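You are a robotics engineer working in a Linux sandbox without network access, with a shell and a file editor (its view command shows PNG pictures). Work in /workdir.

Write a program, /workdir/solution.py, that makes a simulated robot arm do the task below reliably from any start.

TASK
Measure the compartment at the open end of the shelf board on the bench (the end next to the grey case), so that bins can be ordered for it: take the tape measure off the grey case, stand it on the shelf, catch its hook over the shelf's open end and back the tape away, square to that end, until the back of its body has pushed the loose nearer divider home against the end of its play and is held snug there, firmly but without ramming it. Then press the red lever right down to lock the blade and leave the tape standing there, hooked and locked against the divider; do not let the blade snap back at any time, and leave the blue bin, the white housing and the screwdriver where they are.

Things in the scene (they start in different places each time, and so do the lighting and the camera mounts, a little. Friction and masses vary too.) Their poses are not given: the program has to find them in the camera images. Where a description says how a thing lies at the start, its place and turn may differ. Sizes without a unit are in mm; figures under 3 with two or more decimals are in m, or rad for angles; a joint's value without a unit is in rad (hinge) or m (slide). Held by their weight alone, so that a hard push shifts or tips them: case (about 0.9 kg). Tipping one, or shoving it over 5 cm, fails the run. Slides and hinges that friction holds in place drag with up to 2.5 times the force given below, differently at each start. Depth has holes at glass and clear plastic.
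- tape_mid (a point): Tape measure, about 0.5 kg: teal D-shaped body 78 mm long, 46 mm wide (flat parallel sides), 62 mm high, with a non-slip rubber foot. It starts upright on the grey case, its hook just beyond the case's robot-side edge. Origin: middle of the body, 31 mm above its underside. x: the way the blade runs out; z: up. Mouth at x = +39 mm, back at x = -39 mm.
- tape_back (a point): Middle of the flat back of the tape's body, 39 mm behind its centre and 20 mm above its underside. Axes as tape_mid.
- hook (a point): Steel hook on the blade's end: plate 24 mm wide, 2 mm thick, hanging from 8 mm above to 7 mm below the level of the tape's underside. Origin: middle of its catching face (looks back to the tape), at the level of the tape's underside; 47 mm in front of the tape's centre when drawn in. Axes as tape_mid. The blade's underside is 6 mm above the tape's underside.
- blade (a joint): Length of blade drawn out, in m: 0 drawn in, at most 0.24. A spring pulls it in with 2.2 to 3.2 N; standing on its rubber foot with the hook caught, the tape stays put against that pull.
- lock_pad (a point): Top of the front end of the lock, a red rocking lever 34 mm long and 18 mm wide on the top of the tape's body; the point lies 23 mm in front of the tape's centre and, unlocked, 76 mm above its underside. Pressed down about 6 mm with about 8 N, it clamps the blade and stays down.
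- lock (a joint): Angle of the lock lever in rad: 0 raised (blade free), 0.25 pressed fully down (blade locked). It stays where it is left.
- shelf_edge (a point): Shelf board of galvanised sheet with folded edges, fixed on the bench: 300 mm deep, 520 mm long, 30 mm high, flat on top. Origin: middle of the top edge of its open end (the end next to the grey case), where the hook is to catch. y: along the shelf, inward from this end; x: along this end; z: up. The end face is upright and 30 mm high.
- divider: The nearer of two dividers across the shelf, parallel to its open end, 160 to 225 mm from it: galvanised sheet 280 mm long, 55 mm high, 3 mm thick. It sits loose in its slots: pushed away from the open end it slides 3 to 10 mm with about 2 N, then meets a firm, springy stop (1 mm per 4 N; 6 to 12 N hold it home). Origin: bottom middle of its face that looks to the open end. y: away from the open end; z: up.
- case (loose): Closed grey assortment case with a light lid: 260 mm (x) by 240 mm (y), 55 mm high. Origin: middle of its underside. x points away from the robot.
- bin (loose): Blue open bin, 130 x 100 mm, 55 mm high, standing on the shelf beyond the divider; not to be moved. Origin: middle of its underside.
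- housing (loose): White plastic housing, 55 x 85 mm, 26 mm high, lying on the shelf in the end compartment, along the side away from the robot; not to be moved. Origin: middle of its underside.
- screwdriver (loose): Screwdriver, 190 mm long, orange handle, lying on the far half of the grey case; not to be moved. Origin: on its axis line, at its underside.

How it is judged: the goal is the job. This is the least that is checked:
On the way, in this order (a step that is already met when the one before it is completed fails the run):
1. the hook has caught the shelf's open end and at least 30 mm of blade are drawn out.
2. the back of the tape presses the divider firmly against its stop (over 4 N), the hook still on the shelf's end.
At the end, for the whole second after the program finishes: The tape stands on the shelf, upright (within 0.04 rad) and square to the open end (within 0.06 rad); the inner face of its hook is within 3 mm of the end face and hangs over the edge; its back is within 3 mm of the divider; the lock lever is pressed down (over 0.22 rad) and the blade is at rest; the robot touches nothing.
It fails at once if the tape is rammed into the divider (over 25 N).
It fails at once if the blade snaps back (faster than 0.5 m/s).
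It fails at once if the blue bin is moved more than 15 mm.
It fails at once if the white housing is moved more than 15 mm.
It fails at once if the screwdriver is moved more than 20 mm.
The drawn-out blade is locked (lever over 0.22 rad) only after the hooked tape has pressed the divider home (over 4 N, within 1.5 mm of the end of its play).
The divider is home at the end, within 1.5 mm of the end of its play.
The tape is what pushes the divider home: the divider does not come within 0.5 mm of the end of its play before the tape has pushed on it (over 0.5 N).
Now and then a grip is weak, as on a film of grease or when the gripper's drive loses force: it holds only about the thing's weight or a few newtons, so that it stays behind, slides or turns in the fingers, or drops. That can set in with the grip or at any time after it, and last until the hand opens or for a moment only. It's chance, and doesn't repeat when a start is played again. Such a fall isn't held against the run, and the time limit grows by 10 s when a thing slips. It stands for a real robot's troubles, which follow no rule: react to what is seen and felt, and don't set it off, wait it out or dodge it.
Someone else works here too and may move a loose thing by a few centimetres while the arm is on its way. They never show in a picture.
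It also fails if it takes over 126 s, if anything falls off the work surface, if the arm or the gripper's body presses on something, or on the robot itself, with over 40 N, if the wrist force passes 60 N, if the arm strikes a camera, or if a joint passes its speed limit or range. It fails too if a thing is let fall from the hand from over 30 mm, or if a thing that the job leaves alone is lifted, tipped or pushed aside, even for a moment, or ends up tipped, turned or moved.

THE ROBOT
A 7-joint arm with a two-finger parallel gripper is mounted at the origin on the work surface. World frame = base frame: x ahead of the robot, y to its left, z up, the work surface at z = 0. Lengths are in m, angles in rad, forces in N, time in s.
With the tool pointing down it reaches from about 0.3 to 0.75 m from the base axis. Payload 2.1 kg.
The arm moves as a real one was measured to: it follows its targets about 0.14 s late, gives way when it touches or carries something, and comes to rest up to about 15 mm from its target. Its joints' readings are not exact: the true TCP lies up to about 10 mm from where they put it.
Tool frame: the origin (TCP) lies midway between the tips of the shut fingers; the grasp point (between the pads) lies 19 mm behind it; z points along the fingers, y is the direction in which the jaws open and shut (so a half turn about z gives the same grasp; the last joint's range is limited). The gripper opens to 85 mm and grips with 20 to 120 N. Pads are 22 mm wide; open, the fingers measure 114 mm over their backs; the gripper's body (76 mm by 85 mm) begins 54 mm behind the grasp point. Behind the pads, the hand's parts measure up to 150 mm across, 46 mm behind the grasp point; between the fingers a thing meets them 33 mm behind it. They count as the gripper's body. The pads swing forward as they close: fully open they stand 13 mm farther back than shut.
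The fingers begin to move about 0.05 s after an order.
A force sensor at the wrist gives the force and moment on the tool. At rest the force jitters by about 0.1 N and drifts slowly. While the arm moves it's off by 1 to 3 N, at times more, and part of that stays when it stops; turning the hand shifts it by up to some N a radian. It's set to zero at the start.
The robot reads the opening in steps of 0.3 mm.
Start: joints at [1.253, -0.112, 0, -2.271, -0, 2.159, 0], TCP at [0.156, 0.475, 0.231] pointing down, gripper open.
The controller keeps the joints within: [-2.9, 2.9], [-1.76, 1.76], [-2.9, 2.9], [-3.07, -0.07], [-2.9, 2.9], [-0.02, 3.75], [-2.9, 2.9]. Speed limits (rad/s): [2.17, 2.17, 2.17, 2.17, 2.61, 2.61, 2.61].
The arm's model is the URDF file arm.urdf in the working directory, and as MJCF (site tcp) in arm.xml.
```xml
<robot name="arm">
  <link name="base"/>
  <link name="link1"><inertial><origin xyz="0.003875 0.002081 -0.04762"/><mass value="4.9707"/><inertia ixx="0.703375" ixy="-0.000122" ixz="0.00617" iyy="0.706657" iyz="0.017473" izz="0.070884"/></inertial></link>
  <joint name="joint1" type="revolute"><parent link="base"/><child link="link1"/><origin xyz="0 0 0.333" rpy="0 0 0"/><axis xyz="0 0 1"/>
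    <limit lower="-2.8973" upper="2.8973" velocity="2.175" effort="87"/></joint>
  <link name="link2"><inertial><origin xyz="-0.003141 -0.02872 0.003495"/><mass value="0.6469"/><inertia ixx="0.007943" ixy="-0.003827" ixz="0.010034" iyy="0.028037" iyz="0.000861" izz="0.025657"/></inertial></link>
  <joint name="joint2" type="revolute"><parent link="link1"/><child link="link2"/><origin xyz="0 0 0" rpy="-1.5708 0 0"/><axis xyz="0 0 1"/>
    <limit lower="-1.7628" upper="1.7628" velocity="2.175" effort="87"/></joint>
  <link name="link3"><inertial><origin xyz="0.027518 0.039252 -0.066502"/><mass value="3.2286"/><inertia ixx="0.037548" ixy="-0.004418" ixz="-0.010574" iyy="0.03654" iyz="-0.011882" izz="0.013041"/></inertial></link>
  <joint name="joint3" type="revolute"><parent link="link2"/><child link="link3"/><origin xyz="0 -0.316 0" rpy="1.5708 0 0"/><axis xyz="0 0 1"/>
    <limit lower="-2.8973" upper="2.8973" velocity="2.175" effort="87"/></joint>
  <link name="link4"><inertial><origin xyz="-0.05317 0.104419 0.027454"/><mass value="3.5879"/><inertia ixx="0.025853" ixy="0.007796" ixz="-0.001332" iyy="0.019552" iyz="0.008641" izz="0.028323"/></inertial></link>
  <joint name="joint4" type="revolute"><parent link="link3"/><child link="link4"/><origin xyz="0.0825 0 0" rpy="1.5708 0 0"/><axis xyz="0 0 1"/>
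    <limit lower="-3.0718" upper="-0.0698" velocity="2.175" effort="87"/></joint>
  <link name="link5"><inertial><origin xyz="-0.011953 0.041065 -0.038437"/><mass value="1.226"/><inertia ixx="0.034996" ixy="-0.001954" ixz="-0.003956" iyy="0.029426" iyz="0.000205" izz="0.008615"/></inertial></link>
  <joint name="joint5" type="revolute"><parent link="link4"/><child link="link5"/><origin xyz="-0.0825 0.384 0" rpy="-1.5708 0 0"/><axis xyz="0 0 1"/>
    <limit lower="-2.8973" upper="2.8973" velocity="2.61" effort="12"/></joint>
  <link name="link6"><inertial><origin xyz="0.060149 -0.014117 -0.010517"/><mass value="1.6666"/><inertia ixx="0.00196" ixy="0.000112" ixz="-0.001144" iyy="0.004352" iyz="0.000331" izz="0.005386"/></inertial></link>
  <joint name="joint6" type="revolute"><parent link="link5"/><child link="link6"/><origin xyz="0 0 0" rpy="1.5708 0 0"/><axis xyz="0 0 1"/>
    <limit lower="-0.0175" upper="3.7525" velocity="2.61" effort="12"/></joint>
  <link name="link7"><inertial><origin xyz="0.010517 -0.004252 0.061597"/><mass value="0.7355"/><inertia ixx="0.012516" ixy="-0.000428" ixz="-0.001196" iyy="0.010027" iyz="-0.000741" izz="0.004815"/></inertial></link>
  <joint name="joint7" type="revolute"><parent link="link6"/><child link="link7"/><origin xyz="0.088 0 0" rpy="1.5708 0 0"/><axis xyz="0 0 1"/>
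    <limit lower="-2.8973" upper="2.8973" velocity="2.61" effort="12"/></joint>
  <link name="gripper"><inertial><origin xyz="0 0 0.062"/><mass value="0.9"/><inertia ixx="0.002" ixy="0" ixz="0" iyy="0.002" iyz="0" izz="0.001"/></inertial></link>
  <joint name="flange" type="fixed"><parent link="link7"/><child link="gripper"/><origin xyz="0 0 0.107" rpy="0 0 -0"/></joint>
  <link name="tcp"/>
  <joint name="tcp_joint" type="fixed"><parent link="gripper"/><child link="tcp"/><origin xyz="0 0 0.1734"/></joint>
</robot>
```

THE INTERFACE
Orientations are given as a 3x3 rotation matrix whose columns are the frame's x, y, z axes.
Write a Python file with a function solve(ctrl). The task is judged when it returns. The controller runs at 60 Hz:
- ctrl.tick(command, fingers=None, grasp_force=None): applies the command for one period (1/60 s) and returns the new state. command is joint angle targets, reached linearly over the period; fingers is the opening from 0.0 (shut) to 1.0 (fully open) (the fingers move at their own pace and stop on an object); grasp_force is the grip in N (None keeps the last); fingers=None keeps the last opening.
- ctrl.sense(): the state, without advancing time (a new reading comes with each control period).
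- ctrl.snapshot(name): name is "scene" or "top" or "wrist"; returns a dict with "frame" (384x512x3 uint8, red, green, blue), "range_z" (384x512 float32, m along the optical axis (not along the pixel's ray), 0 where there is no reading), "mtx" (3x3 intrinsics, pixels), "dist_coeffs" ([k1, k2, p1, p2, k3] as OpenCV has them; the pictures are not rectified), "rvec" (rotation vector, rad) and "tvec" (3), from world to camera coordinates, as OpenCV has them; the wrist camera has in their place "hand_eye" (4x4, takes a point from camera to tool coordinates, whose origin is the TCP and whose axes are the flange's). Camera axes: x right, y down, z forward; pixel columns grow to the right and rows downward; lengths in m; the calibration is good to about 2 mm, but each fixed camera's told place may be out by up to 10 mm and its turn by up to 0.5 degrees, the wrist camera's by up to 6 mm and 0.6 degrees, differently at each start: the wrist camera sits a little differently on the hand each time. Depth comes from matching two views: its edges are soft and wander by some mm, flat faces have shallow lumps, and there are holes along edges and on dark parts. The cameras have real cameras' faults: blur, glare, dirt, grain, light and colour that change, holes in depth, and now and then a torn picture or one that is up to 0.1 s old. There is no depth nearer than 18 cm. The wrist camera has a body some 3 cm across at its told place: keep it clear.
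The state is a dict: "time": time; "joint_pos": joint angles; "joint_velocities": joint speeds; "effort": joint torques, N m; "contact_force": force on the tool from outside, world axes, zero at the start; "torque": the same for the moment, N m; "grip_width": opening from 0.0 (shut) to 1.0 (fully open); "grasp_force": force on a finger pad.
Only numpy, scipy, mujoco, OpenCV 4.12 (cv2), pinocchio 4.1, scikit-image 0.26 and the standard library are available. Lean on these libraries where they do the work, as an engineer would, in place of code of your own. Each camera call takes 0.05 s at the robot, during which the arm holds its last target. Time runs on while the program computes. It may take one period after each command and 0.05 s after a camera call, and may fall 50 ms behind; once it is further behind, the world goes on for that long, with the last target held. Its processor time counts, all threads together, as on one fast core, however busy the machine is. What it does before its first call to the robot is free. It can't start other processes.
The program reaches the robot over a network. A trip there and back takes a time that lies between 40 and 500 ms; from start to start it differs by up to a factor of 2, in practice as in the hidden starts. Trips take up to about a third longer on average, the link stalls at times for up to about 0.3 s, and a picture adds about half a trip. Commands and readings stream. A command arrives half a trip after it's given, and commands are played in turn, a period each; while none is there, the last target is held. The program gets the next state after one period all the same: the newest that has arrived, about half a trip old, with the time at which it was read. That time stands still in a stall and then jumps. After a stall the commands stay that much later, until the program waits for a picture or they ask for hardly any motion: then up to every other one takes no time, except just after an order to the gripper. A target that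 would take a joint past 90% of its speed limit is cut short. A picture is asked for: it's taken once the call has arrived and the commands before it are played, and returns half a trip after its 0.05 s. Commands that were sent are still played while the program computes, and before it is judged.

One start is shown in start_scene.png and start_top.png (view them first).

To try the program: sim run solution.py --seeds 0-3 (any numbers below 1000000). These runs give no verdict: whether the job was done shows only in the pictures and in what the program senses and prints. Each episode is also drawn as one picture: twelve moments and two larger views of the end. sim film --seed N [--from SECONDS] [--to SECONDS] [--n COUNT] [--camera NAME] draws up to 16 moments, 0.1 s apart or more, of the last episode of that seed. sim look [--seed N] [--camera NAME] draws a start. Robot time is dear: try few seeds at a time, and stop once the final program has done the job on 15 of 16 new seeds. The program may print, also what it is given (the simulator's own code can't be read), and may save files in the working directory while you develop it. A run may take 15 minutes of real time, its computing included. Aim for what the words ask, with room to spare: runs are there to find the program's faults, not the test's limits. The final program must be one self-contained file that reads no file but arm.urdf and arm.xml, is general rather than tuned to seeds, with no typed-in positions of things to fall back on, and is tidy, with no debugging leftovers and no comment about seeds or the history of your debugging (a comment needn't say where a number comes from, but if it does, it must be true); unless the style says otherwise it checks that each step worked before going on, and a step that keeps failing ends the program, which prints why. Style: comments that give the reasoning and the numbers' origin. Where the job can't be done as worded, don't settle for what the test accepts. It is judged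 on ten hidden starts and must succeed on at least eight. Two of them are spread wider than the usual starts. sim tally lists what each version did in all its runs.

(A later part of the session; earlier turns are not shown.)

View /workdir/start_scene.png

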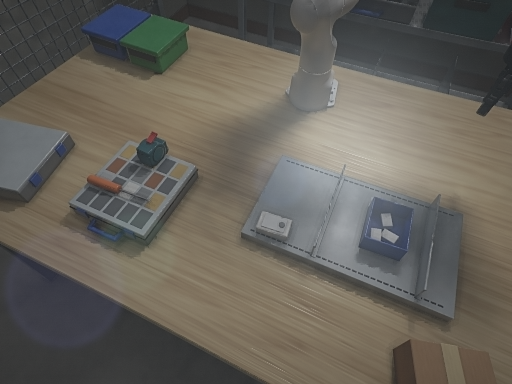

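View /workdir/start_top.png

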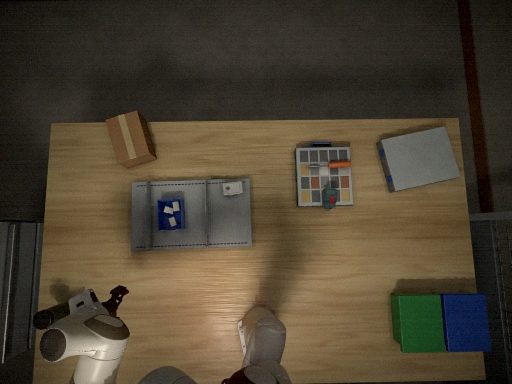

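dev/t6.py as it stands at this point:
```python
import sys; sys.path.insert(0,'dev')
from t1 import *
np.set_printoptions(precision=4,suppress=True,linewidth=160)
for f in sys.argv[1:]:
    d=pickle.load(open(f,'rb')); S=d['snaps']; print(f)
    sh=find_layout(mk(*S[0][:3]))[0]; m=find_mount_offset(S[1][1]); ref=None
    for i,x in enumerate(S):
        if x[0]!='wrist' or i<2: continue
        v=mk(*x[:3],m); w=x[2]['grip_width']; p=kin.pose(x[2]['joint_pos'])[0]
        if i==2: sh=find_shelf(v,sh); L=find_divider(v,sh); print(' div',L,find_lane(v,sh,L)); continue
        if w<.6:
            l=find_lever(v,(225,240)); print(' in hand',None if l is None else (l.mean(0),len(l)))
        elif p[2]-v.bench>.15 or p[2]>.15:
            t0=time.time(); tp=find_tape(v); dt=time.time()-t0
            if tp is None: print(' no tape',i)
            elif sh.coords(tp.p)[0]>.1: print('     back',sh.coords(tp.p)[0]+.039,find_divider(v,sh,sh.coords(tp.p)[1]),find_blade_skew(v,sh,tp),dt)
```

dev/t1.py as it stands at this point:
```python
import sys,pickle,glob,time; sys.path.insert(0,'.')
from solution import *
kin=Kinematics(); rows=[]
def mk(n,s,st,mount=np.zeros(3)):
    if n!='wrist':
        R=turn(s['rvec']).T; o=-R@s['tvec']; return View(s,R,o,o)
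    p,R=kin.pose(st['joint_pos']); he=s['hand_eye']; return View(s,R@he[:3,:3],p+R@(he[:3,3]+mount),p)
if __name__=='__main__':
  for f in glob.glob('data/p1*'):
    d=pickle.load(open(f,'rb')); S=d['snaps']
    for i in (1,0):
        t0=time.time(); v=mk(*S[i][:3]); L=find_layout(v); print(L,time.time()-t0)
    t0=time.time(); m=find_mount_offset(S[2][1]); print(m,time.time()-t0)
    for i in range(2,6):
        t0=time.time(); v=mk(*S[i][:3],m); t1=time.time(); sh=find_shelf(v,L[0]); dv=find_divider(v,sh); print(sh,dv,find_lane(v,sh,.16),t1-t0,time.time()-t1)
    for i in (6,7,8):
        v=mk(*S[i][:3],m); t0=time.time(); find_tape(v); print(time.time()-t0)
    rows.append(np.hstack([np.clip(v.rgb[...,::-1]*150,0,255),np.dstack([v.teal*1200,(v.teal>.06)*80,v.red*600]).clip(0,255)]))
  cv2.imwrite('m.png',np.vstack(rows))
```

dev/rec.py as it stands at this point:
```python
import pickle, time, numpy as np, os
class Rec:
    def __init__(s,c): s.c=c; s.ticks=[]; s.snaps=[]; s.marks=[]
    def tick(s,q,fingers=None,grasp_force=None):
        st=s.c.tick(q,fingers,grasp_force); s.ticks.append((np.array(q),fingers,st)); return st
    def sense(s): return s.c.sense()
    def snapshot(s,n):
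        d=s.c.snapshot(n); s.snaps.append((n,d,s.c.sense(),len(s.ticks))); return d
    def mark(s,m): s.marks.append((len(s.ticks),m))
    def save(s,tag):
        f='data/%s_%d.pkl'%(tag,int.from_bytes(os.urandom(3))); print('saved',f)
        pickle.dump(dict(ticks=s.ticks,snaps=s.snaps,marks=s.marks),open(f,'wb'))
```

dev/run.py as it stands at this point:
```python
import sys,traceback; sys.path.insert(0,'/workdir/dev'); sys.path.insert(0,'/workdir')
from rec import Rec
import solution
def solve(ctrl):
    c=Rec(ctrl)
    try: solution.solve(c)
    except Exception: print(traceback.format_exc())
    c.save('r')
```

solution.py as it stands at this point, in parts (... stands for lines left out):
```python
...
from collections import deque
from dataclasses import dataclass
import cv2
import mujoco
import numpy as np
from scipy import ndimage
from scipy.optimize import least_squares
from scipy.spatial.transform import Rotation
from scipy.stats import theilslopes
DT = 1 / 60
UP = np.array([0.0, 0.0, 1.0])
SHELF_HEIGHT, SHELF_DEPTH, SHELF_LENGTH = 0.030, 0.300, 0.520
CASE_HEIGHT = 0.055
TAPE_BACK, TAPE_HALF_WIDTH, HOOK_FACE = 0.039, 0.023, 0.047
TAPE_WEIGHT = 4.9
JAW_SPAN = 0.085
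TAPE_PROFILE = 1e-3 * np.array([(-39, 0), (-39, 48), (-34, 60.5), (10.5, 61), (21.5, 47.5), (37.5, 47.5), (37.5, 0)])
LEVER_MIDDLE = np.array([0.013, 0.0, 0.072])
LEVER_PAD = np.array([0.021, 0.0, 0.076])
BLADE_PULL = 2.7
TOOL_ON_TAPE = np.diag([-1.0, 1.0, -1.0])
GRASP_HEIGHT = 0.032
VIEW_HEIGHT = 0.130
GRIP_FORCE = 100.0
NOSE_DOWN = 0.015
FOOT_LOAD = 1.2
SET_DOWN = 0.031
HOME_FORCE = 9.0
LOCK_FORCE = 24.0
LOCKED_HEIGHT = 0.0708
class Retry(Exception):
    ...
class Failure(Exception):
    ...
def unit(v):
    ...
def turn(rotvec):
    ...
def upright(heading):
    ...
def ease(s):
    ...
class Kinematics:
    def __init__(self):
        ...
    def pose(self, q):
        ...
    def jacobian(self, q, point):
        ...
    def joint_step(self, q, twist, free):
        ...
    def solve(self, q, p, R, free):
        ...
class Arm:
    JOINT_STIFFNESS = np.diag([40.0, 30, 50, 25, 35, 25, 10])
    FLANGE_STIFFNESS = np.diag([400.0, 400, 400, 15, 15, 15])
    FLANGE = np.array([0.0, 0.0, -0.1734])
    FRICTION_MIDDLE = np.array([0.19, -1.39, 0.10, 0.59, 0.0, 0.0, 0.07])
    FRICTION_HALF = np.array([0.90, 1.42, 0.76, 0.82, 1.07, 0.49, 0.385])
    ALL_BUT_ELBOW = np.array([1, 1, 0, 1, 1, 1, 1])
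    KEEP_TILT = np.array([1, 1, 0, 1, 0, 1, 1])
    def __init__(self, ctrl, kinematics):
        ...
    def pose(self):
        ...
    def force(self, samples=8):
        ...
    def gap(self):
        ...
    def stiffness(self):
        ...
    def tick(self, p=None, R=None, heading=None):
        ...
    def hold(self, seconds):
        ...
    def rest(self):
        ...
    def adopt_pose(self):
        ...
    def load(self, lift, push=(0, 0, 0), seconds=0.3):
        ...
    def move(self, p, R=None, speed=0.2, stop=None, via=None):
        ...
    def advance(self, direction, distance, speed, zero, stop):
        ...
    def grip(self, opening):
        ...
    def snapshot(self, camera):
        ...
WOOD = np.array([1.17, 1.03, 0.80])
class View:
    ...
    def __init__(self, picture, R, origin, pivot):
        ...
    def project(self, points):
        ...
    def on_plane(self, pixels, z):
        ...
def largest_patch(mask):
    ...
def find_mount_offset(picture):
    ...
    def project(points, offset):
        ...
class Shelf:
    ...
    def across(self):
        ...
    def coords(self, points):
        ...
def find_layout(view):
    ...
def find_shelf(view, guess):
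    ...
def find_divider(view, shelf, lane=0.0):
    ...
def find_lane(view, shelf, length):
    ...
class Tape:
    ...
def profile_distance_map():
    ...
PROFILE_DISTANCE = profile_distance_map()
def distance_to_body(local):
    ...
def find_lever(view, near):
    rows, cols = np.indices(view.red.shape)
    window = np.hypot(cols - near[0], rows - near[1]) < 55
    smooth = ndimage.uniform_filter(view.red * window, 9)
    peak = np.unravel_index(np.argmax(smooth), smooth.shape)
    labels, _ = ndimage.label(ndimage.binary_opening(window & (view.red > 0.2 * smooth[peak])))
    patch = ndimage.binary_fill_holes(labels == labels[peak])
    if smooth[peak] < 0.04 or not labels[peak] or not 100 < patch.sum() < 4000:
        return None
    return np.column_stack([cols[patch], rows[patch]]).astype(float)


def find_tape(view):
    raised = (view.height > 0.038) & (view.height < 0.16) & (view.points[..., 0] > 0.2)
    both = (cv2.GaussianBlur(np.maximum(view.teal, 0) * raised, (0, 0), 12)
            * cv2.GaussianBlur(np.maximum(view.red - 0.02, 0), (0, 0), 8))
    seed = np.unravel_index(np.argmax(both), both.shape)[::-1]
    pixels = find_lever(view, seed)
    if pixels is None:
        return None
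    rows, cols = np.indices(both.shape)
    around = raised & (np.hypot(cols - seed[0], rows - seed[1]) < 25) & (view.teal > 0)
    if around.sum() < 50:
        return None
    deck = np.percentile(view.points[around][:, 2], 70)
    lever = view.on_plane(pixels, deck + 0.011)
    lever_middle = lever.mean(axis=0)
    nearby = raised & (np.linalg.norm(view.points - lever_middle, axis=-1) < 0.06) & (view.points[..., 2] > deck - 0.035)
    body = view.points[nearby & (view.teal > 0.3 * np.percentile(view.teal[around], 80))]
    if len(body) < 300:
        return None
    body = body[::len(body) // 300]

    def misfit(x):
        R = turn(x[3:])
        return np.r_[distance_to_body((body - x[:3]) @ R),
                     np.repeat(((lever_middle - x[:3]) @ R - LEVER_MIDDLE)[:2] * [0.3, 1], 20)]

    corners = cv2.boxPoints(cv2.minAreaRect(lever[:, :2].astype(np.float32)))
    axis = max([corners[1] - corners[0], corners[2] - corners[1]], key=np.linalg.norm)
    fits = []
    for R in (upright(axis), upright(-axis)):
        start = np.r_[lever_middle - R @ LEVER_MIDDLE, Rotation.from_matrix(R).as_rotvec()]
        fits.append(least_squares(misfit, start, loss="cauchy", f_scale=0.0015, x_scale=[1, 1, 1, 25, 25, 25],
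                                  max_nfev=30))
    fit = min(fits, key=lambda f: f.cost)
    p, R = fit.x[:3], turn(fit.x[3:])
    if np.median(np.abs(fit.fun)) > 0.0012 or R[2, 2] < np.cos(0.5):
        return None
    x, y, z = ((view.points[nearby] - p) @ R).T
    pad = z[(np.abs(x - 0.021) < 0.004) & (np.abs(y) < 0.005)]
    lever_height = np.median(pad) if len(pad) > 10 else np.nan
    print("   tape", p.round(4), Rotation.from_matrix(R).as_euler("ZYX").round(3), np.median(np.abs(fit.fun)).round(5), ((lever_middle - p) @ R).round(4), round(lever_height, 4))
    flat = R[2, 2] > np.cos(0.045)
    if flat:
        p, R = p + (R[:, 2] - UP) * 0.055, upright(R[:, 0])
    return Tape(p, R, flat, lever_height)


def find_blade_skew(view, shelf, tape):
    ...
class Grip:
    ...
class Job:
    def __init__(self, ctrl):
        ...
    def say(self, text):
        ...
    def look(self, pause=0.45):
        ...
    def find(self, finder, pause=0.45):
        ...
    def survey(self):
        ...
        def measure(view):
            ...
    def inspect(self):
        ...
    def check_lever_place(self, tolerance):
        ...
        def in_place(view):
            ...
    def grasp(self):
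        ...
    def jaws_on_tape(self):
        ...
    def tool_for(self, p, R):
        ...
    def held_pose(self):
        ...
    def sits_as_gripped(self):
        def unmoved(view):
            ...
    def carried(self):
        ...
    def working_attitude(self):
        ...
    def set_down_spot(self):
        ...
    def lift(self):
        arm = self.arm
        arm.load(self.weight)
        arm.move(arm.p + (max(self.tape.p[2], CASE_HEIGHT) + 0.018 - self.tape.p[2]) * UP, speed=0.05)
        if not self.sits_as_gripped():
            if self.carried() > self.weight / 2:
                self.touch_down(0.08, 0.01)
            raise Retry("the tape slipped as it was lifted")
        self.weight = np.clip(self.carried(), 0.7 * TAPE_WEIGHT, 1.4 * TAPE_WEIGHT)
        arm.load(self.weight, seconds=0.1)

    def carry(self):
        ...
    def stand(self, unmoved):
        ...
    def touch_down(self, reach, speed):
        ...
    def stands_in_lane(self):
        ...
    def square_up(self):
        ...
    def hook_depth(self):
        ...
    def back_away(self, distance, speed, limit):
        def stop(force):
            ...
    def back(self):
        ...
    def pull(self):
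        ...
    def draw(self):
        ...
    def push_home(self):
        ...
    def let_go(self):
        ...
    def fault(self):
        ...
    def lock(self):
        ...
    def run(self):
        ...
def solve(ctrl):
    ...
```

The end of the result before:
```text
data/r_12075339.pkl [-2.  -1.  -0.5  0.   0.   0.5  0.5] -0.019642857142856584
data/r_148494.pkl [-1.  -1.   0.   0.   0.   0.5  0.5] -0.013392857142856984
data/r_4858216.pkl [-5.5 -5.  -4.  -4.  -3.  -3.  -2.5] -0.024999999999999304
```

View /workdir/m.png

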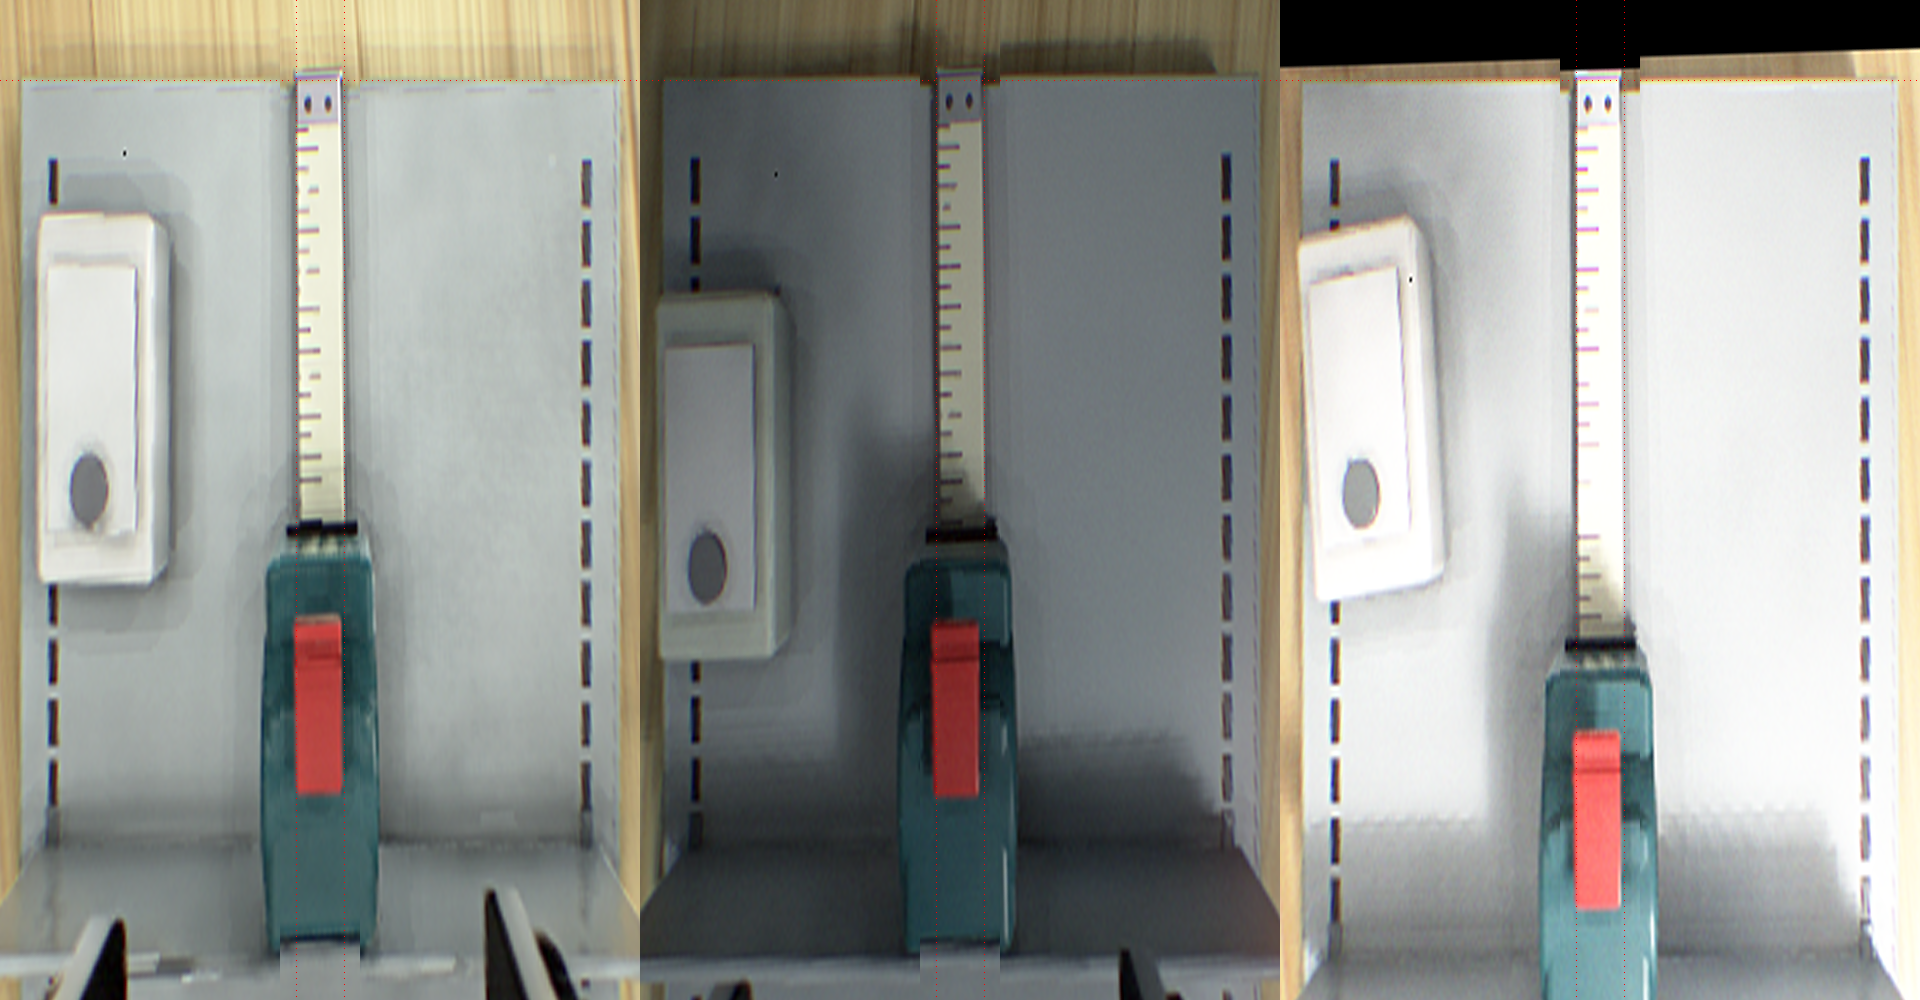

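```bash
cd /workdir; python - <<'E'
s=open('solution.py').read()
s=s.replace('''    if np.median(np.abs(fit.fun)) > 0.0012 or R[2, 2] < np.cos(0.5):
        return None
''','''    lever_misfit = np.abs((lever_middle - p) @ R - LEVER_MIDDLE)
    if np.median(np.abs(fit.fun)) > 0.0012 or R[2, 2] < np.cos(0.5) or np.any(lever_misfit > [0.006, 0.003, 0.012]):
        return None
''')
s=s.replace('''    print("   tape", p.round(4)''','''    slope = 0.0 if lever_height < LOCKED_HEIGHT else 0.25
    rays, eye = (lever - view.origin) @ R, (view.origin - p) @ R
    normal = np.array([-slope, 0.0, 1.0])
    outline = eye + rays * ((LEVER_MIDDLE - eye) @ normal / (rays @ normal))[:, None]
    spread = np.cov(outline[:, :2].T)
    R0 = R
    R = R @ turn(UP * np.arctan2(2 * spread[0, 1], spread[0, 0] - spread[1, 1]) / 2)
    print("   tape", round(np.arctan2(R0[1, 0], R0[0, 0]), 3), p.round(4)''')
open('solution.py','w').write(s)
E
python dev/t6.py data/r_* | grep -v "in hand"
```

```text
data/r_12075339.pkl
 div 0.1821597921980278 0.0
   tape -3.023 [ 0.4711 -0.2473  0.0532] [-3.037 -0.002  0.012] 0.00055 [0.0136 0.0001 0.0722] 0.0754
   tape -1.642 [0.6178 0.0982 0.028 ] [-1.661  0.002  0.004] 0.00059 [0.0131 0.0002 0.0718] 0.0758
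     back 0.19068283183242574 0.19104635546095639 -0.025516858089464953 0.07141375541687012
   tape -1.641 [0.6177 0.0979 0.0281] [-1.638 -0.003  0.002] 0.00058 [ 0.0143 -0.      0.0702] 0.0692
     back 0.19065461307207007 0.190820181685271 -0.018324634815780994 0.07714033126831055
data/r_148494.pkl
 div 0.18499973923620758 0.0
   tape 2.798 [ 0.5083 -0.2487  0.0535] [ 2.768 -0.002 -0.   ] 0.0006 [0.0133 0.0005 0.0723] 0.0754
   tape 2.772 [ 0.5079 -0.2481  0.0536] [ 2.772  0.001 -0.005] 0.00056 [ 0.0129 -0.0001  0.0723] 0.0751
   tape -1.422 [0.5609 0.1304 0.0288] [-1.409  0.008 -0.   ] 0.00054 [ 0.0134 -0.0002  0.0724] 0.0753
     back 0.19197399961528885 0.19184771934719458 -0.014911536889947999 0.0752115249633789
   tape -1.456 [0.5612 0.1301 0.0287] [-1.415  0.002 -0.002] 0.00052 [ 0.0141 -0.0005  0.0684] 0.0691
     back 0.19196750657382766 0.1919391622301807 -0.014508315159414859 0.09403300285339355
data/r_2984948.pkl
 div 0.1848396045081147 0.0
 no tape 3
 no tape 4
 no tape 5
data/r_4648289.pkl
 div 0.1985508583212117 0.0
   tape 3.07 [ 0.5067 -0.2904  0.0544] [3.097 0.001 0.003] 0.00055 [ 0.013  -0.0004  0.0709] 0.0755
   tape 3.086 [ 0.505  -0.2891  0.0544] [ 3.095 -0.004 -0.002] 0.00054 [ 0.013  -0.      0.0721] 0.0749
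   tape -1.716 [ 0.5668 -0.109   0.0294] [-1.699 -0.003 -0.002] 0.00059 [ 0.0115 -0.0001  0.0663] 0.0753
   tape -1.707 [ 0.567  -0.1089  0.0293] [-1.7   -0.002  0.003] 0.00058 [ 0.0114 -0.0001  0.0666] 0.075
   tape -1.699 [ 0.5671 -0.1089  0.0293] [-1.711 -0.002  0.003] 0.00062 [0.0114 0.0002 0.0665] 0.0752
   tape -1.717 [ 0.5667 -0.1088  0.0293] [-1.709  0.001 -0.005] 0.00059 [ 0.0111 -0.      0.0662] 0.0752
data/r_4858216.pkl
 div 0.2139767744300291 0.0
   tape 3.07 [ 0.4644 -0.2991  0.0534] [ 3.081 -0.005  0.008] 0.00054 [ 0.0134 -0.0004  0.0722] 0.075
   tape 3.103 [ 0.4644 -0.2981  0.0535] [ 3.085 -0.003  0.   ] 0.00056 [0.0124 0.0003 0.0679] 0.0754
   tape -1.71 [0.6254 0.0621 0.0287] [-1.711  0.005  0.001] 0.00056 [ 0.0134 -0.0001  0.071 ] 0.0748
     back 0.21921873068034503 0.21941865199732782 -0.012092507888112945 0.08274030685424805
   tape -1.69 [0.625  0.062  0.0284] [-1.703 -0.003  0.003] 0.00058 [0.0143 0.0003 0.0684] 0.0689
     back 0.21945965022545932 0.21944742084234492 -0.008246529154726432 0.0768575668334961
data/r_8527395.pkl
 div 0.18165075648063217 0.0
 no tape 3
 no tape 4
 no tape 5
```

```bash
cd /workdir; mkdir -p old; mv data/r_* old/; sim run dev/run.py --seeds 2,3,5,6,7,8 2>&1 | cut -c1-190
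```

```text
seed 2: ran (73.72 s, 0.58 s of it while the program computed)
  peaks (forces smoothed over 0.04 s; joint_speed as a share of its limit): {'wrist_N': 23.44, 'joint_speed': 0.59}
  printed:
       3.9 s  shelf [ 0.563 -0.138  0.03 ] [0.128 0.992 0.   ] divider 0.1989 lane 0.000 mount [-0.00575  0.001   -0.00025] trip 0.34
       tape 3.062 [ 0.5065 -0.2902  0.0543] [ 3.092  0.    -0.006] 0.00058 [ 0.0129 -0.0007  0.071 ] 0.0756
       9.1 s  lever off [-0.0005 -0.0008  0.    ]
      13.0 s  lever off [ 0.0006 -0.0009  0.    ]
      13.0 s  gripped 0.0442 101.4 [-0.0008  0.0003  0.0316] [-2.2  1.   1.2]
      14.8 s  lever [ 0.36 -2.87] 106.3 N, 0.0439 carried 6.1
      15.4 s  lever [ 0.39 -2.8 ] 106.3 N, 0.0439 carried 6.1
      18.8 s  !!! the tape slipped as it was lifted
       tape 3.063 [ 0.5056 -0.2897  0.0544] [ 3.097e+00 -0.000e+00  2.000e-03] 0.00051 [ 0.0133 -0.0004  0.0722] 0.0751
      23.8 s  the tape slipped as it was lifted; gripping it anew
      25.6 s  lever off [-0.0002 -0.0006  0.    ]
      29.5 s  lever off [ 0.0008 -0.0008  0.    ]
      29.5 s  gripped 0.0442 101.4 [-0.0011 -0.0001  0.0318] [-2.4  1.   4.5]
      31.4 s  lever [ 0.09 -0.02] 102.6 N, 0.0442 carried 6.8
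      34.7 s  lever [-0.03  1.06] 102.6 N, 0.0442 carried 6.4
      39.6 s  touched [0.0004 0.0002 0.0004] 3.46 lane 0.0
      43.1 s  lever [-0.05  0.74] 102.6 N, 0.0442 carried 5.9
      43.1 s  back at 0.1228 pull 2.51 hook 0.0074
      47.2 s  lever [-0.2   0.61] 102.5 N, 0.0442 carried 6.5
      47.2 s  back at 0.1943 pull 3.01 hook 0.0077
      56.2 s  lever [-0.19  0.64] 102.5 N, 0.0442 carried 5.9
      56.2 s  back at 0.2131 pull 11.61 hook 0.0078
       tape -1.696 [0.5865 0.0299 0.0295] [-1.712  0.006  0.003] 0.00063 [0.0109 0.0001 0.0661] 0.0754
      61.3 s  stands back 0.2095 t 0.0018 divider 0.20982419848381448 skew 0.007780820551339572 lever 0.0754
      68.8 s  pressed [ 0.0037  0.0001 -0.0097] [-1.75 -1.46 23.21]
       tape -1.731 [0.5865 0.0299 0.0294] [-1.714e+00  9.000e-03  1.000e-03] 0.00058 [ 0.0139 -0.0003  0.0706] 0.0692
      72.1 s  stands back 0.2093 t 0.0019 divider 0.20983798586460495 skew 0.0009494676368690068 lever 0.0692
      72.1 s  done
    saved data/r_13941808.pkl
seed 3: ran (53.04 s, 0.33 s of it while the program computed)
  peaks (forces smoothed over 0.04 s; joint_speed as a share of its limit): {'wrist_N': 24.47, 'joint_speed': 0.59}
  printed:
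       3.6 s  shelf [ 0.495 -0.06   0.028] [-0.024  1.    -0.   ] divider 0.1848 lane 0.000 mount [-0.00075  0.0005   0.0035 ] trip 0.35
       tape 3.119 [ 0.4204 -0.3105  0.0532] [ 3.104e+00 -1.000e-03  1.100e-02] 0.00054 [ 0.013  -0.      0.0722] 0.0753
       8.7 s  lever off [-0.0008 -0.0006  0.    ]
      12.5 s  lever off [ 0.0003 -0.0007  0.    ]
      12.5 s  gripped 0.0445 101.4 [-0.0006  0.0006  0.032 ] [-2.6  1.6  3.8]
      14.4 s  lever [-0.04  0.24] 102.4 N, 0.0442 carried 4.5
      17.8 s  lever [0.2  0.22] 102.5 N, 0.0442 carried 5.3
      21.6 s  touched [-0.0012  0.0003  0.0006] 1.31 lane 0.0
      25.0 s  lever [0.13 0.66] 102.3 N, 0.0442 carried 2.6
      25.0 s  back at 0.1230 pull 2.44 hook 0.0076
      28.5 s  lever [0.12 0.96] 102.3 N, 0.0442 carried 2.7
      28.5 s  back at 0.1805 pull 2.83 hook 0.0081
      36.5 s  lever [-0.07  0.75] 102.2 N, 0.0442 carried 2.2
      36.5 s  back at 0.1967 pull 11.76 hook 0.0083
       tape -1.527 [0.4907 0.0937 0.0284] [-1.558e+00 -3.000e-03  1.000e-03] 0.00063 [0.0129 0.0004 0.0704] 0.0751
      41.4 s  stands back 0.1935 t 0.0005 divider 0.193504957514177 skew 0.0014052621068031612 lever 0.0751
      48.4 s  pressed [ 0.0032 -0.0002 -0.0085] [-1.86 -2.37 24.1 ]
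       tape -1.539 [0.4909 0.0936 0.0281] [-1.56e+00 -3.00e-03  1.00e-03] 0.00067 [0.0136 0.0002 0.0671] 0.069
      51.4 s  stands back 0.1934 t 0.0007 divider 0.19362921277100073 skew 0.0037324801535435063 lever 0.0690
      51.4 s  done
    saved data/r_3014185.pkl
seed 5: ran (56.38 s, 0.44 s of it while the program computed)
  peaks (forces smoothed over 0.04 s; joint_speed as a share of its limit): {'wrist_N': 24.19, 'joint_speed': 0.53}
  printed:
       4.0 s  shelf [ 0.472 -0.043  0.028] [0.069 0.998 0.   ] divider 0.1818 lane 0.000 mount [ 0.00275  0.00175 -0.00225] trip 0.40
       tape -2.845 [ 0.409  -0.4028  0.0529] [-2.842 -0.003 -0.004] 0.00058 [ 0.0133 -0.0002  0.0722] 0.0753
       9.3 s  lever off [-0.0008  0.0001  0.    ]
      13.3 s  lever off [-0.0001 -0.0001  0.    ]
      13.3 s  gripped 0.0445 101.3 [ 0.0002 -0.0004  0.0317] [-2.8  1.   2.9]
      15.2 s  lever [0.02 0.19] 102.4 N, 0.0445 carried 4.8
      19.9 s  lever [-0.21  0.77] 102.4 N, 0.0445 carried 5.2
      24.2 s  touched [-0.0007  0.0005  0.0007] 2.06 lane 0.0
      27.8 s  lever [-0.08  0.52] 102.4 N, 0.0445 carried 3.8
      27.8 s  back at 0.1231 pull 2.66 hook 0.0072
      31.3 s  lever [-0.13  0.99] 102.4 N, 0.0445 carried 3.0
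      31.3 s  back at 0.1774 pull 2.32 hook 0.0077
      39.3 s  lever [-0.19  0.92] 102.4 N, 0.0445 carried 3.2
      39.3 s  back at 0.1939 pull 11.33 hook 0.0077
       tape -1.656 [0.4818 0.1086 0.0281] [-1.62   0.006 -0.004] 0.00063 [ 0.0132 -0.0005  0.0714] 0.076
      44.4 s  stands back 0.1907 t 0.0002 divider 0.19089860539859088 skew 0.00643024390327194 lever 0.0760
      51.4 s  pressed [ 0.0034 -0.0001 -0.0081] [-2.65 -2.44 24.08]
       tape -1.648 [0.4818 0.1081 0.028 ] [-1.612e+00 -5.000e-03  1.000e-03] 0.00062 [ 0.0148 -0.0006  0.07  ] 0.0692
      54.8 s  stands back 0.1909 t 0.0000 divider 0.19089017832005759 skew -3.3002255179115394e-05 lever 0.0692
      54.8 s  done
    saved data/r_1791173.pkl
seed 6: ran (58.9 s, 0.3 s of it while the program computed)
  peaks (forces smoothed over 0.04 s; joint_speed as a share of its limit): {'wrist_N': 24.1, 'joint_speed': 0.55}
  printed:
       4.0 s  shelf [ 0.577 -0.067  0.028] [0.037 0.999 0.   ] divider 0.1970 lane 0.000 mount [-0.00175  0.002    0.00475] trip 0.39
       tape -2.725 [ 0.4899 -0.4838  0.0531] [-2.693  0.005  0.008] 0.00055 [ 0.0135 -0.0007  0.0724] 0.0753
       9.2 s  lever off [-0.0002 -0.0005  0.    ]
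      13.2 s  lever off [ 0.0003 -0.0005  0.    ]
      13.2 s  gripped 0.0445 101.1 [0.0005 0.0001 0.0315] [-2.3  1.4  1.8]
      15.3 s  lever [ 0.11 -0.01] 102.2 N, 0.0445 carried 5.8
      20.8 s  lever [ 0.01 -0.31] 102.3 N, 0.0445 carried 5.5
      25.8 s  touched [0.0003 0.0001 0.0005] 2.34 lane 0.0
      29.3 s  lever [ 0.11 -0.12] 102.2 N, 0.0445 carried 5.5
      29.3 s  back at 0.1226 pull 2.74 hook 0.0074
      33.4 s  lever [ 0.12 -0.07] 102.1 N, 0.0445 carried 5.2
      33.4 s  back at 0.1925 pull 2.68 hook 0.0078
      41.3 s  lever [-0.03 -0.11] 101.9 N, 0.0445 carried 4.8
      41.3 s  back at 0.2082 pull 11.12 hook 0.0080
       tape -1.605 [0.5847 0.0985 0.0284] [-1.606  0.007  0.014] 0.00058 [ 0.0134 -0.0002  0.0724] 0.0757
      46.5 s  stands back 0.2049 t 0.0025 divider 0.20518731716656582 skew 0.011513582506301068 lever 0.0757
      54.0 s  pressed [ 0.0037  0.     -0.0087] [-2.19 -1.74 24.06]
       tape -1.627 [0.5836 0.0983 0.0283] [-1.615e+00  4.000e-03 -1.000e-03] 0.00059 [ 0.0149 -0.0001  0.0723] 0.0692
      57.2 s  stands back 0.2049 t 0.0022 divider 0.2051647882857036 skew 0.007348865215353707 lever 0.0692
      57.2 s  done
    saved data/r_12165170.pkl
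seed 7: ran (58.98 s, 0.37 s of it while the program computed)
  peaks (forces smoothed over 0.04 s; joint_speed as a share of its limit): {'wrist_N': 24.77, 'joint_speed': 0.55}
  printed:
       4.6 s  shelf [ 0.477 -0.043  0.026] [0.071 0.998 0.   ] divider 0.2139 lane 0.000 mount [-0.0015  -0.00125  0.0025 ] trip 0.47
       tape 3.098 [ 0.3834 -0.2616  0.0518] [ 3.125e+00 -0.000e+00  1.000e-03] 0.00054 [ 0.0132 -0.0005  0.0723] 0.0756
      10.2 s  lever off [-0.0009 -0.0007 -0.    ]
      14.3 s  lever off [-0.0006 -0.0007  0.    ]
      14.3 s  gripped 0.0445 101.1 [-0.0003  0.0008  0.0323] [-0.5  1.6  1.4]
      16.4 s  lever [-0.04 -0.16] 102.3 N, 0.0445 carried 5.9
      20.0 s  lever [ 0.19 -0.93] 102.4 N, 0.0445 carried 5.8
      24.8 s  touched [-0.0004  0.0002  0.0008] 2.62 lane 0.0
      28.5 s  lever [ 0.08 -1.2 ] 102.4 N, 0.0445 carried 5.3
      28.5 s  back at 0.1232 pull 2.36 hook 0.0070
      33.4 s  lever [ 0.04 -0.72] 102.3 N, 0.0445 carried 4.7
      33.4 s  back at 0.2094 pull 2.61 hook 0.0076
      40.8 s  lever [-0.07 -1.01] 102.2 N, 0.0445 carried 4.1
      40.8 s  back at 0.2211 pull 10.99 hook 0.0076
       tape -1.65 [0.4902 0.1353 0.0269] [-1.652e+00 -1.000e-03  2.000e-03] 0.00059 [ 0.0136 -0.      0.0721] 0.0753
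      46.5 s  stands back 0.2178 t 0.0014 divider 0.21796696067555282 skew 0.0018859684233537245 lever 0.0753
      53.8 s  pressed [ 0.0033  0.0001 -0.007 ] [-2.48 -2.1  24.69]
       tape -1.65 [0.4901 0.1353 0.0266] [-1.652  0.006  0.006] 0.00057 [0.0142 0.     0.0708] 0.0692
      57.4 s  stands back 0.2175 t 0.0010 divider 0.21815226049311592 skew 0.001760648470400055 lever 0.0692
      57.4 s  done
    saved data/r_10154246.pkl
seed 8: ran (53.3 s, 0.33 s of it while the program computed)
  peaks (forces smoothed over 0.04 s; joint_speed as a share of its limit): {'wrist_N': 24.93, 'joint_speed': 0.61}
  printed:
       3.6 s  shelf [ 0.471 -0.037  0.027] [-0.078  0.997  0.   ] divider 0.1848 lane 0.000 mount [-0.00275 -0.00175  0.00175] trip 0.35
       tape 3.102 [ 0.3744 -0.3962  0.0523] [ 3.094e+00  2.000e-03 -4.000e-03] 0.00066 [0.0132 0.     0.0724] 0.0759
       8.8 s  lever off [-0.0014 -0.0002  0.    ]
      12.6 s  lever off [-0.0009 -0.0002  0.    ]
      12.6 s  gripped 0.0445 101.3 [-0.0007  0.      0.0321] [-1.5  2.3  3.5]
      14.4 s  lever [ 0.05 -0.09] 102.4 N, 0.0445 carried 4.9
      18.6 s  lever [-0.04  0.07] 102.4 N, 0.0445 carried 5.7
      22.9 s  touched [-0.0015  0.0005  0.0007] 1.89 lane 0.0
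      26.4 s  lever [-0.11  0.15] 102.8 N, 0.0445 carried 3.8
      26.4 s  back at 0.1230 pull 2.61 hook 0.0075
      29.9 s  lever [-0.09  0.26] 102.9 N, 0.0445 carried 3.9
      29.9 s  back at 0.1805 pull 2.56 hook 0.0079
      36.9 s  lever [-0.07  0.2 ] 102.9 N, 0.0445 carried 3.7
      36.9 s  back at 0.1939 pull 11.17 hook 0.0080
       tape -1.456 [0.4568 0.114  0.0274] [-1.501e+00  0.000e+00 -1.000e-03] 0.0006 [0.0134 0.0006 0.0723] 0.0752
      41.8 s  stands back 0.1913 t -0.0017 divider 0.1914706116985642 skew -0.0016104433325347227 lever 0.0752
      48.6 s  pressed [ 0.0035 -0.0002 -0.0075] [-2.16 -1.9  24.89]
       tape -1.476 [0.4572 0.1138 0.0273] [-1.502e+00  2.000e-03  1.000e-03] 0.00062 [0.0147 0.0003 0.0723] 0.0693
      51.7 s  stands back 0.1910 t -0.0014 divider 0.19156802456993022 skew -0.003798700358611482 lever 0.0693
      51.7 s  done
    saved data/r_5371630.pkl
seed 2 drawn, picture: /workdir/pics/film_17_2.png
seed 3 drawn, picture: /workdir/pics/film_17_3.png
seed 5 drawn, picture: /workdir/pics/film_17_5.png
seed 6 drawn, picture: /workdir/pics/film_17_6.png
seed 7 drawn, picture: /workdir/pics/film_17_7.png
seed 8 drawn, picture: /workdir/pics/film_17_8.png
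6 run
```

```bash
cd /workdir; cat > dev/t8.py <<'E'
import sys; sys.path.insert(0,'dev')
from t1 import *
np.set_printoptions(precision=2,suppress=True,linewidth=160)
def cen(m):
    m=ndimage.binary_fill_holes(largest_patch(ndimage.binary_opening(m))); r,c=np.nonzero(m); return np.array([c.mean(),r.mean()])
res={}; crops=[]
for f in glob.glob('data/r_*')+glob.glob('old/r_*'):
    S=pickle.load(open(f,'rb'))['snaps']; groups=[[]]
    for x in S:
        if x[0]=='wrist' and .45<x[2]['grip_width']<.6: groups[-1].append(x)
        elif groups[-1]: groups.append([])
    for g in groups:
        if len(g)<4: continue
        o={}
        for x in g:
            v=mk(*x[:3]); sl=np.s_[190:295,180:275]; red=v.red[sl]; rgb=v.rgb[sl]; pk=ndimage.uniform_filter(red,9).max()
            for th in(.0,.2,.35,.5): o.setdefault('n%.2f'%th,[]).append(cen(red>max(th*pk,.01)))
            for gam in (1,2.2):
              d=rgb[...,0]**gam-rgb[...,1]**gam; near=ndimage.binary_dilation(red>.35*pk,iterations=3)
              for w in(5,7,11):
                hi=ndimage.maximum_filter(d,w); lo=ndimage.minimum_filter(d,w); core=ndimage.binary_erosion(ndimage.binary_fill_holes(red>.35*pk),iterations=2)
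                o.setdefault('loc%d g%.1f'%(w,gam),[]).append(cen(near&(d>(hi+lo)/2)|core))
        crops.append(np.hstack([cv2.resize(x[1]['frame'][195:285,195:260,::-1],None,fx=2,fy=2) for x in (g[0],g[2],g[3])]))
        for k,a in o.items(): a=np.array(a); res.setdefault(k,[]).append(np.linalg.norm(a-a[0],axis=1).max())
for k,a in res.items(): print(k,np.array(a))
cv2.imwrite('m.png',np.vstack([np.hstack(crops[i:i+4]) for i in range(0,8,4)]))
E
python dev/t8.py
```

View /workdir/m.png

```text
n0.00 [0.23 0.95 0.61 0.56 0.68 0.32 0.24 0.47 0.26 0.67]
n0.20 [0.27 1.06 0.97 0.99 1.2  0.31 0.25 0.41 0.21 1.04]
n0.35 [0.19 0.47 0.39 0.53 0.8  0.43 0.35 0.76 0.31 0.58]
n0.50 [0.4  1.18 3.08 0.97 1.54 0.56 1.1  0.54 0.37 1.21]
loc5 g1.0 [0.47 0.7  0.58 0.48 0.38 0.36 0.1  0.77 0.37 0.23]
loc7 g1.0 [0.5  0.66 0.56 0.26 0.37 0.48 0.12 0.81 0.4  0.38]
loc11 g1.0 [0.45 0.4  0.57 0.28 0.33 0.69 0.17 1.08 0.28 0.33]
loc5 g2.2 [0.63 0.23 0.48 0.5  0.55 0.28 0.43 1.17 0.51 0.26]
loc7 g2.2 [0.62 0.24 0.76 0.7  0.83 0.36 0.35 1.27 0.72 0.22]
loc11 g2.2 [0.68 0.36 0.93 0.68 0.85 0.62 0.38 1.47 0.74 0.21]
```

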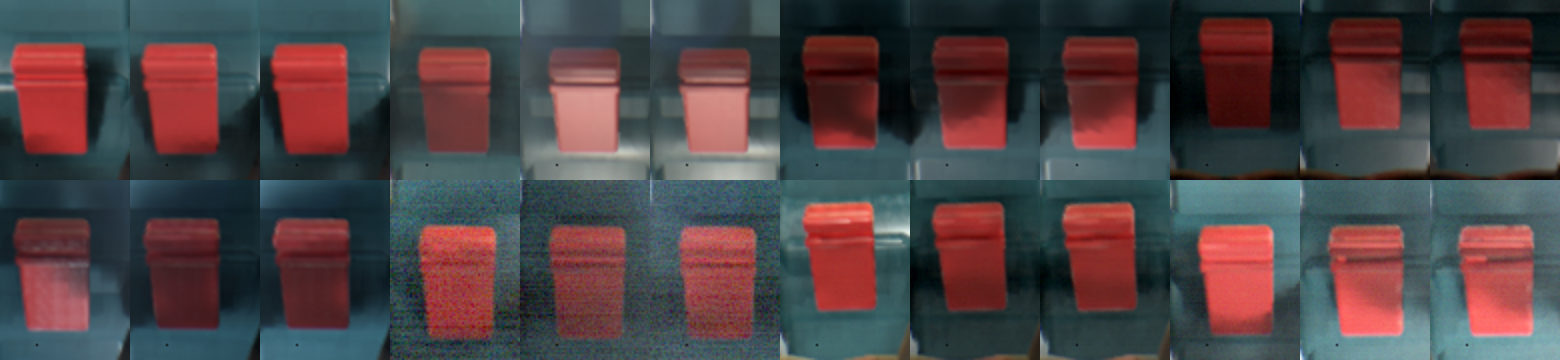

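```bash
cd /workdir; sed -i 's/view.red > 0.2 \* smooth\[peak\]/view.red > 0.32 * smooth[peak]/' solution.py
python - <<'E'
s=open('solution.py').read()
s=s.replace("self.weight = np.clip(self.carried(), 0.7 * TAPE_WEIGHT, 1.4 * TAPE_WEIGHT)","self.weight = np.clip((self.carried() + TAPE_WEIGHT) / 2, 4.0, 6.0)")
open('solution.py','w').write(s)
E
cat > dev/runslip.py <<'E'
import sys,traceback,os,json; sys.path.insert(0,'/workdir/dev'); sys.path.insert(0,'/workdir')
from rec import Rec
import solution
def pick():
    for i,s in enumerate(json.load(open('/workdir/dev/scen.json'))):
        try: os.mkdir('/workdir/dev/locks/%d'%i); return s
        except FileExistsError: pass
class Slip(Rec):
    at=None; weak=False; good=None; left=0
    def tick(s,q,fingers=None,grasp_force=None):
        if s.at is not None and len(s.ticks)>=s.at: s.at=None; s.weak=True; s.good=s.c.sense(); print('   EMULATED SLIP at',s.good['time'])
        if s.weak:
            s.left-=1
            if fingers>.9 or s.left==0: s.weak=False; s.fake=50 if s.left==0 else 0
            else: fingers=s.open
        s.fake=getattr(s,'fake',0)-1
        return s.hide(super().tick(q,fingers,grasp_force))
    def hide(s,st): return dict(st,grip_width=s.good['grip_width'],grasp_force=s.good['grasp_force']) if s.weak or getattr(s,'fake',0)>0 else st
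    def sense(s): return s.hide(s.c.sense())
def solve(ctrl):
    name,nth,off,dur=sc=pick(); print('SCENARIO',sc)
    c=Slip(ctrl); c.left=dur; c.open=.545; f=getattr(solution.Job,name); n=[0]
    def g(*a,**k):
        n[0]+=1
        if n[0]==nth: c.at=len(c.ticks)+off
        return f(*a,**k)
    setattr(solution.Job,name,g)
    try: solution.solve(c)
    except Exception: print(traceback.format_exc())
    c.save('s')
E
echo '[["carry",1,45,-1],["carry",1,80,-1],["carry",1,110,-1],["back_away",2,50,-1]]' > dev/scen.json; rm -rf dev/locks; mkdir dev/locks; sim run dev/runslip.py --seeds 9-12 2>&1 | cut -c1-190 | grep -v "lever off"
```

```text
seed 9: ran (29.64 s, 0.35 s of it while the program computed)
  peaks (forces smoothed over 0.04 s; joint_speed as a share of its limit): {'wrist_N': 6.47, 'joint_speed': 0.64}
  printed:
    SCENARIO ['carry', 1, 80, -1]
       4.2 s  shelf [ 0.552 -0.146  0.027] [-0.086  0.996  0.   ] divider 0.2167 lane 0.000 mount [-0.00125  0.00275  0.002  ] trip 0.39
       tape -2.797 [ 0.4517 -0.3845  0.0529] [-2.804e+00  1.000e-03  9.000e-03] 0.00055 [ 0.0136 -0.0001  0.0723] 0.0755
      13.4 s  gripped 0.0445 101.2 [-0.0001 -0.0001  0.0315] [-2.6  2.   3.3]
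      15.4 s  lever [ 0.01 -0.05] 102.4 N, 0.0445 carried 5.9
       EMULATED SLIP at 16.7833
      18.6 s  lever None 102.4 N, 0.0445 carried 0.0
      19.2 s  lever None 102.4 N, 0.0445 carried -0.1
      19.2 s  !!! the tape slipped out of the fingers
    Stopped: cannot find the tape standing upright
    saved data/s_5509978.pkl
seed 10: ran (32.33 s, 0.5 s of it while the program computed)
  peaks (forces smoothed over 0.04 s; joint_speed as a share of its limit): {'wrist_N': 7.97, 'joint_speed': 0.59}
  printed:
    SCENARIO ['carry', 1, 45, -1]
       4.7 s  shelf [ 0.517 -0.089  0.029] [0.106 0.994 0.   ] divider 0.1726 lane 0.000 mount [-0.00525 -0.0035  -0.00225] trip 0.48
       tape -3.117 [ 0.4269 -0.3981  0.0537] [-3.109e+00  1.000e-03  5.000e-03] 0.00056 [ 0.013  -0.0003  0.0723] 0.0756
      14.7 s  gripped 0.0445 101.4 [-0.0004  0.0003  0.0316] [-0.3  0.2  0.4]
      17.0 s  lever [0.03 0.13] 102.4 N, 0.0442 carried 6.1
       EMULATED SLIP at 17.775
      19.9 s  lever [-31.35 -11.42] 102.4 N, 0.0442 carried 0.7
      20.6 s  lever [-31.36 -11.73] 102.4 N, 0.0442 carried 0.7
      20.6 s  !!! the tape slipped out of the fingers
    Stopped: cannot find the tape standing upright
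    saved data/s_6750636.pkl
seed 11: ran (35.47 s, 0.28 s of it while the program computed)
  peaks (forces smoothed over 0.04 s; joint_speed as a share of its limit): {'wrist_N': 6.09, 'joint_speed': 0.55}
  printed:
    SCENARIO ['carry', 1, 110, -1]
       4.6 s  shelf [ 0.552 -0.053  0.027] [0.144 0.99  0.   ] divider 0.2123 lane 0.000 mount [-0.00625  0.002   -0.0015 ] trip 0.48
       tape -2.88 [ 0.4481 -0.3133  0.0529] [-2.867 -0.006 -0.   ] 0.00059 [ 0.0133 -0.0002  0.0721] 0.0751
      14.6 s  gripped 0.0445 101.4 [-0.0001 -0.0005  0.0322] [-1.   1.4  1.2]
      16.8 s  lever [ 0.04 -0.03] 102.5 N, 0.0442 carried 5.8
       EMULATED SLIP at 18.725
      20.8 s  lever None 102.5 N, 0.0442 carried 0.4
      21.5 s  lever None 102.5 N, 0.0442 carried 0.0
      21.5 s  !!! the tape slipped out of the fingers
       tape -1.445 [ 0.3691 -0.0692 -0.0177] [-0.785  0.039  0.049] 0.00097 [ 0.0148 -0.0117  0.074 ] nan
    Stopped: cannot find the tape standing upright
    saved data/s_9898477.pkl
seed 12: ran (111.19 s, 0.57 s of it while the program computed)
  peaks (forces smoothed over 0.04 s; joint_speed as a share of its limit): {'wrist_N': 23.53, 'joint_speed': 0.62}
  printed:
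    SCENARIO ['back_away', 2, 50, -1]
       3.9 s  shelf [ 0.482 -0.113  0.027] [0.101 0.995 0.   ] divider 0.1739 lane 0.000 mount [ 0.0005  -0.00025  0.00425] trip 0.35
       tape 2.705 [ 0.4091 -0.2511  0.0522] [2.673 0.005 0.006] 0.00058 [0.0125 0.0005 0.0714] 0.0758
      12.7 s  gripped 0.0451 50.0 [-0.0003  0.0003  0.0322] [-1.9  1.2  2.9]
      14.5 s  lever [  3.4  -26.01] 50.0 N, 0.0424 carried 2.3
      15.1 s  lever [  3.39 -25.99] 50.0 N, 0.0424 carried 2.1
      15.1 s  !!! the tape slipped as it was lifted
       tape 2.681 [ 0.4096 -0.2508  0.0522] [2.662e+00 3.000e-03 1.000e-03] 0.00063 [0.0128 0.0003 0.0715] 0.0755
      19.9 s  the tape slipped as it was lifted; gripping it anew
      25.5 s  gripped 0.0445 102.1 [-0.0005  0.      0.0324] [-2.5  0.5  2.6]
      27.3 s  lever [ 0.05 -0.19] 102.5 N, 0.0445 carried 5.1
      31.2 s  lever [0.31 0.36] 102.5 N, 0.0445 carried 5.8
      35.1 s  touched [-0.0008  0.0005  0.0006] 2.73 lane 0.0
      37.2 s  !!! the grip gave way while the blade was drawn 0.7 0.0053 101.8
       tape -1.666 [ 0.4883 -0.047   0.0302] [-1.648 -0.082  0.003] 0.00059 [ 0.0119 -0.0002  0.0708] 0.0757
      42.2 s  the grip gave way while the blade was drawn 0.7 0.0053 101.8; gripping it anew
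      47.9 s  gripped 0.0445 101.0 [-0.0002  0.      0.0323] [-2.3  0.6  2.9]
      50.0 s  lever [0.04 0.03] 102.4 N, 0.0445 carried 5.3
      51.9 s  lever [-0.02 -0.16] 102.4 N, 0.0445 carried 5.6
      56.4 s  touched [-0.0008  0.0009  0.0008] 1.86 lane 0.0
      56.4 s  !!! the tape does not sit true in the fingers
       tape -1.713 [ 0.4836 -0.0807  0.0273] [-1.673  0.005 -0.003] 0.00059 [ 0.0129 -0.0005  0.0724] 0.076
      61.4 s  the tape does not sit true in the fingers; gripping it anew
      67.0 s  gripped 0.0445 101.2 [-0.0008  0.0002  0.0321] [-2.5  0.5  4.8]
       EMULATED SLIP at 68.7667
      69.5 s  !!! the grip gave way while the blade was drawn 0.9 0.0043 102.3
       tape -1.674 [ 0.4856 -0.0662  0.0273] [-1.659  0.006 -0.003] 0.00057 [ 0.0127 -0.0002  0.0724] 0.0757
      74.6 s  the grip gave way while the blade was drawn 0.9 0.0043 102.3; gripping it anew
      80.4 s  gripped 0.0445 101.0 [ 0.0005 -0.      0.0324] [-2.2  0.5  3.1]
      84.2 s  lever [0.06 0.06] 102.3 N, 0.0445 carried 4.2
      84.2 s  back at 0.1233 pull 2.43 hook 0.0074
      87.2 s  lever [0.04 0.12] 102.4 N, 0.0445 carried 4.3
      87.2 s  back at 0.1696 pull 2.27 hook 0.0084
      94.8 s  lever [-0.01  0.04] 102.2 N, 0.0445 carried 4.2
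      94.8 s  back at 0.1851 pull 11.00 hook 0.0087
       tape -1.705 [0.497  0.03   0.0273] [-1.688  0.003 -0.005] 0.00063 [ 0.0129 -0.0003  0.0725] 0.0754
      99.7 s  stands back 0.1824 t 0.0009 divider 0.18320497192418242 skew 0.011609968469608108 lever 0.0754
     106.4 s  pressed [ 0.0023 -0.0004 -0.0074] [-2.24 -2.19 23.79]
       tape -1.675 [0.497  0.0298 0.0273] [-1.68e+00  7.00e-03  1.00e-03] 0.00058 [0.0142 0.     0.0724] 0.0694
     109.5 s  stands back 0.1820 t 0.0006 divider 0.18327120550669518 skew 0.0062175817207164785 lever 0.0694
     109.5 s  done
    saved data/s_1440222.pkl
seed 9 drawn, picture: /workdir/pics/film_21_9.png
seed 10 drawn, picture: /workdir/pics/film_21_10.png
seed 11 drawn, picture: /workdir/pics/film_21_11.png
seed 12 drawn, picture: /workdir/pics/film_21_12.png
4 run
```

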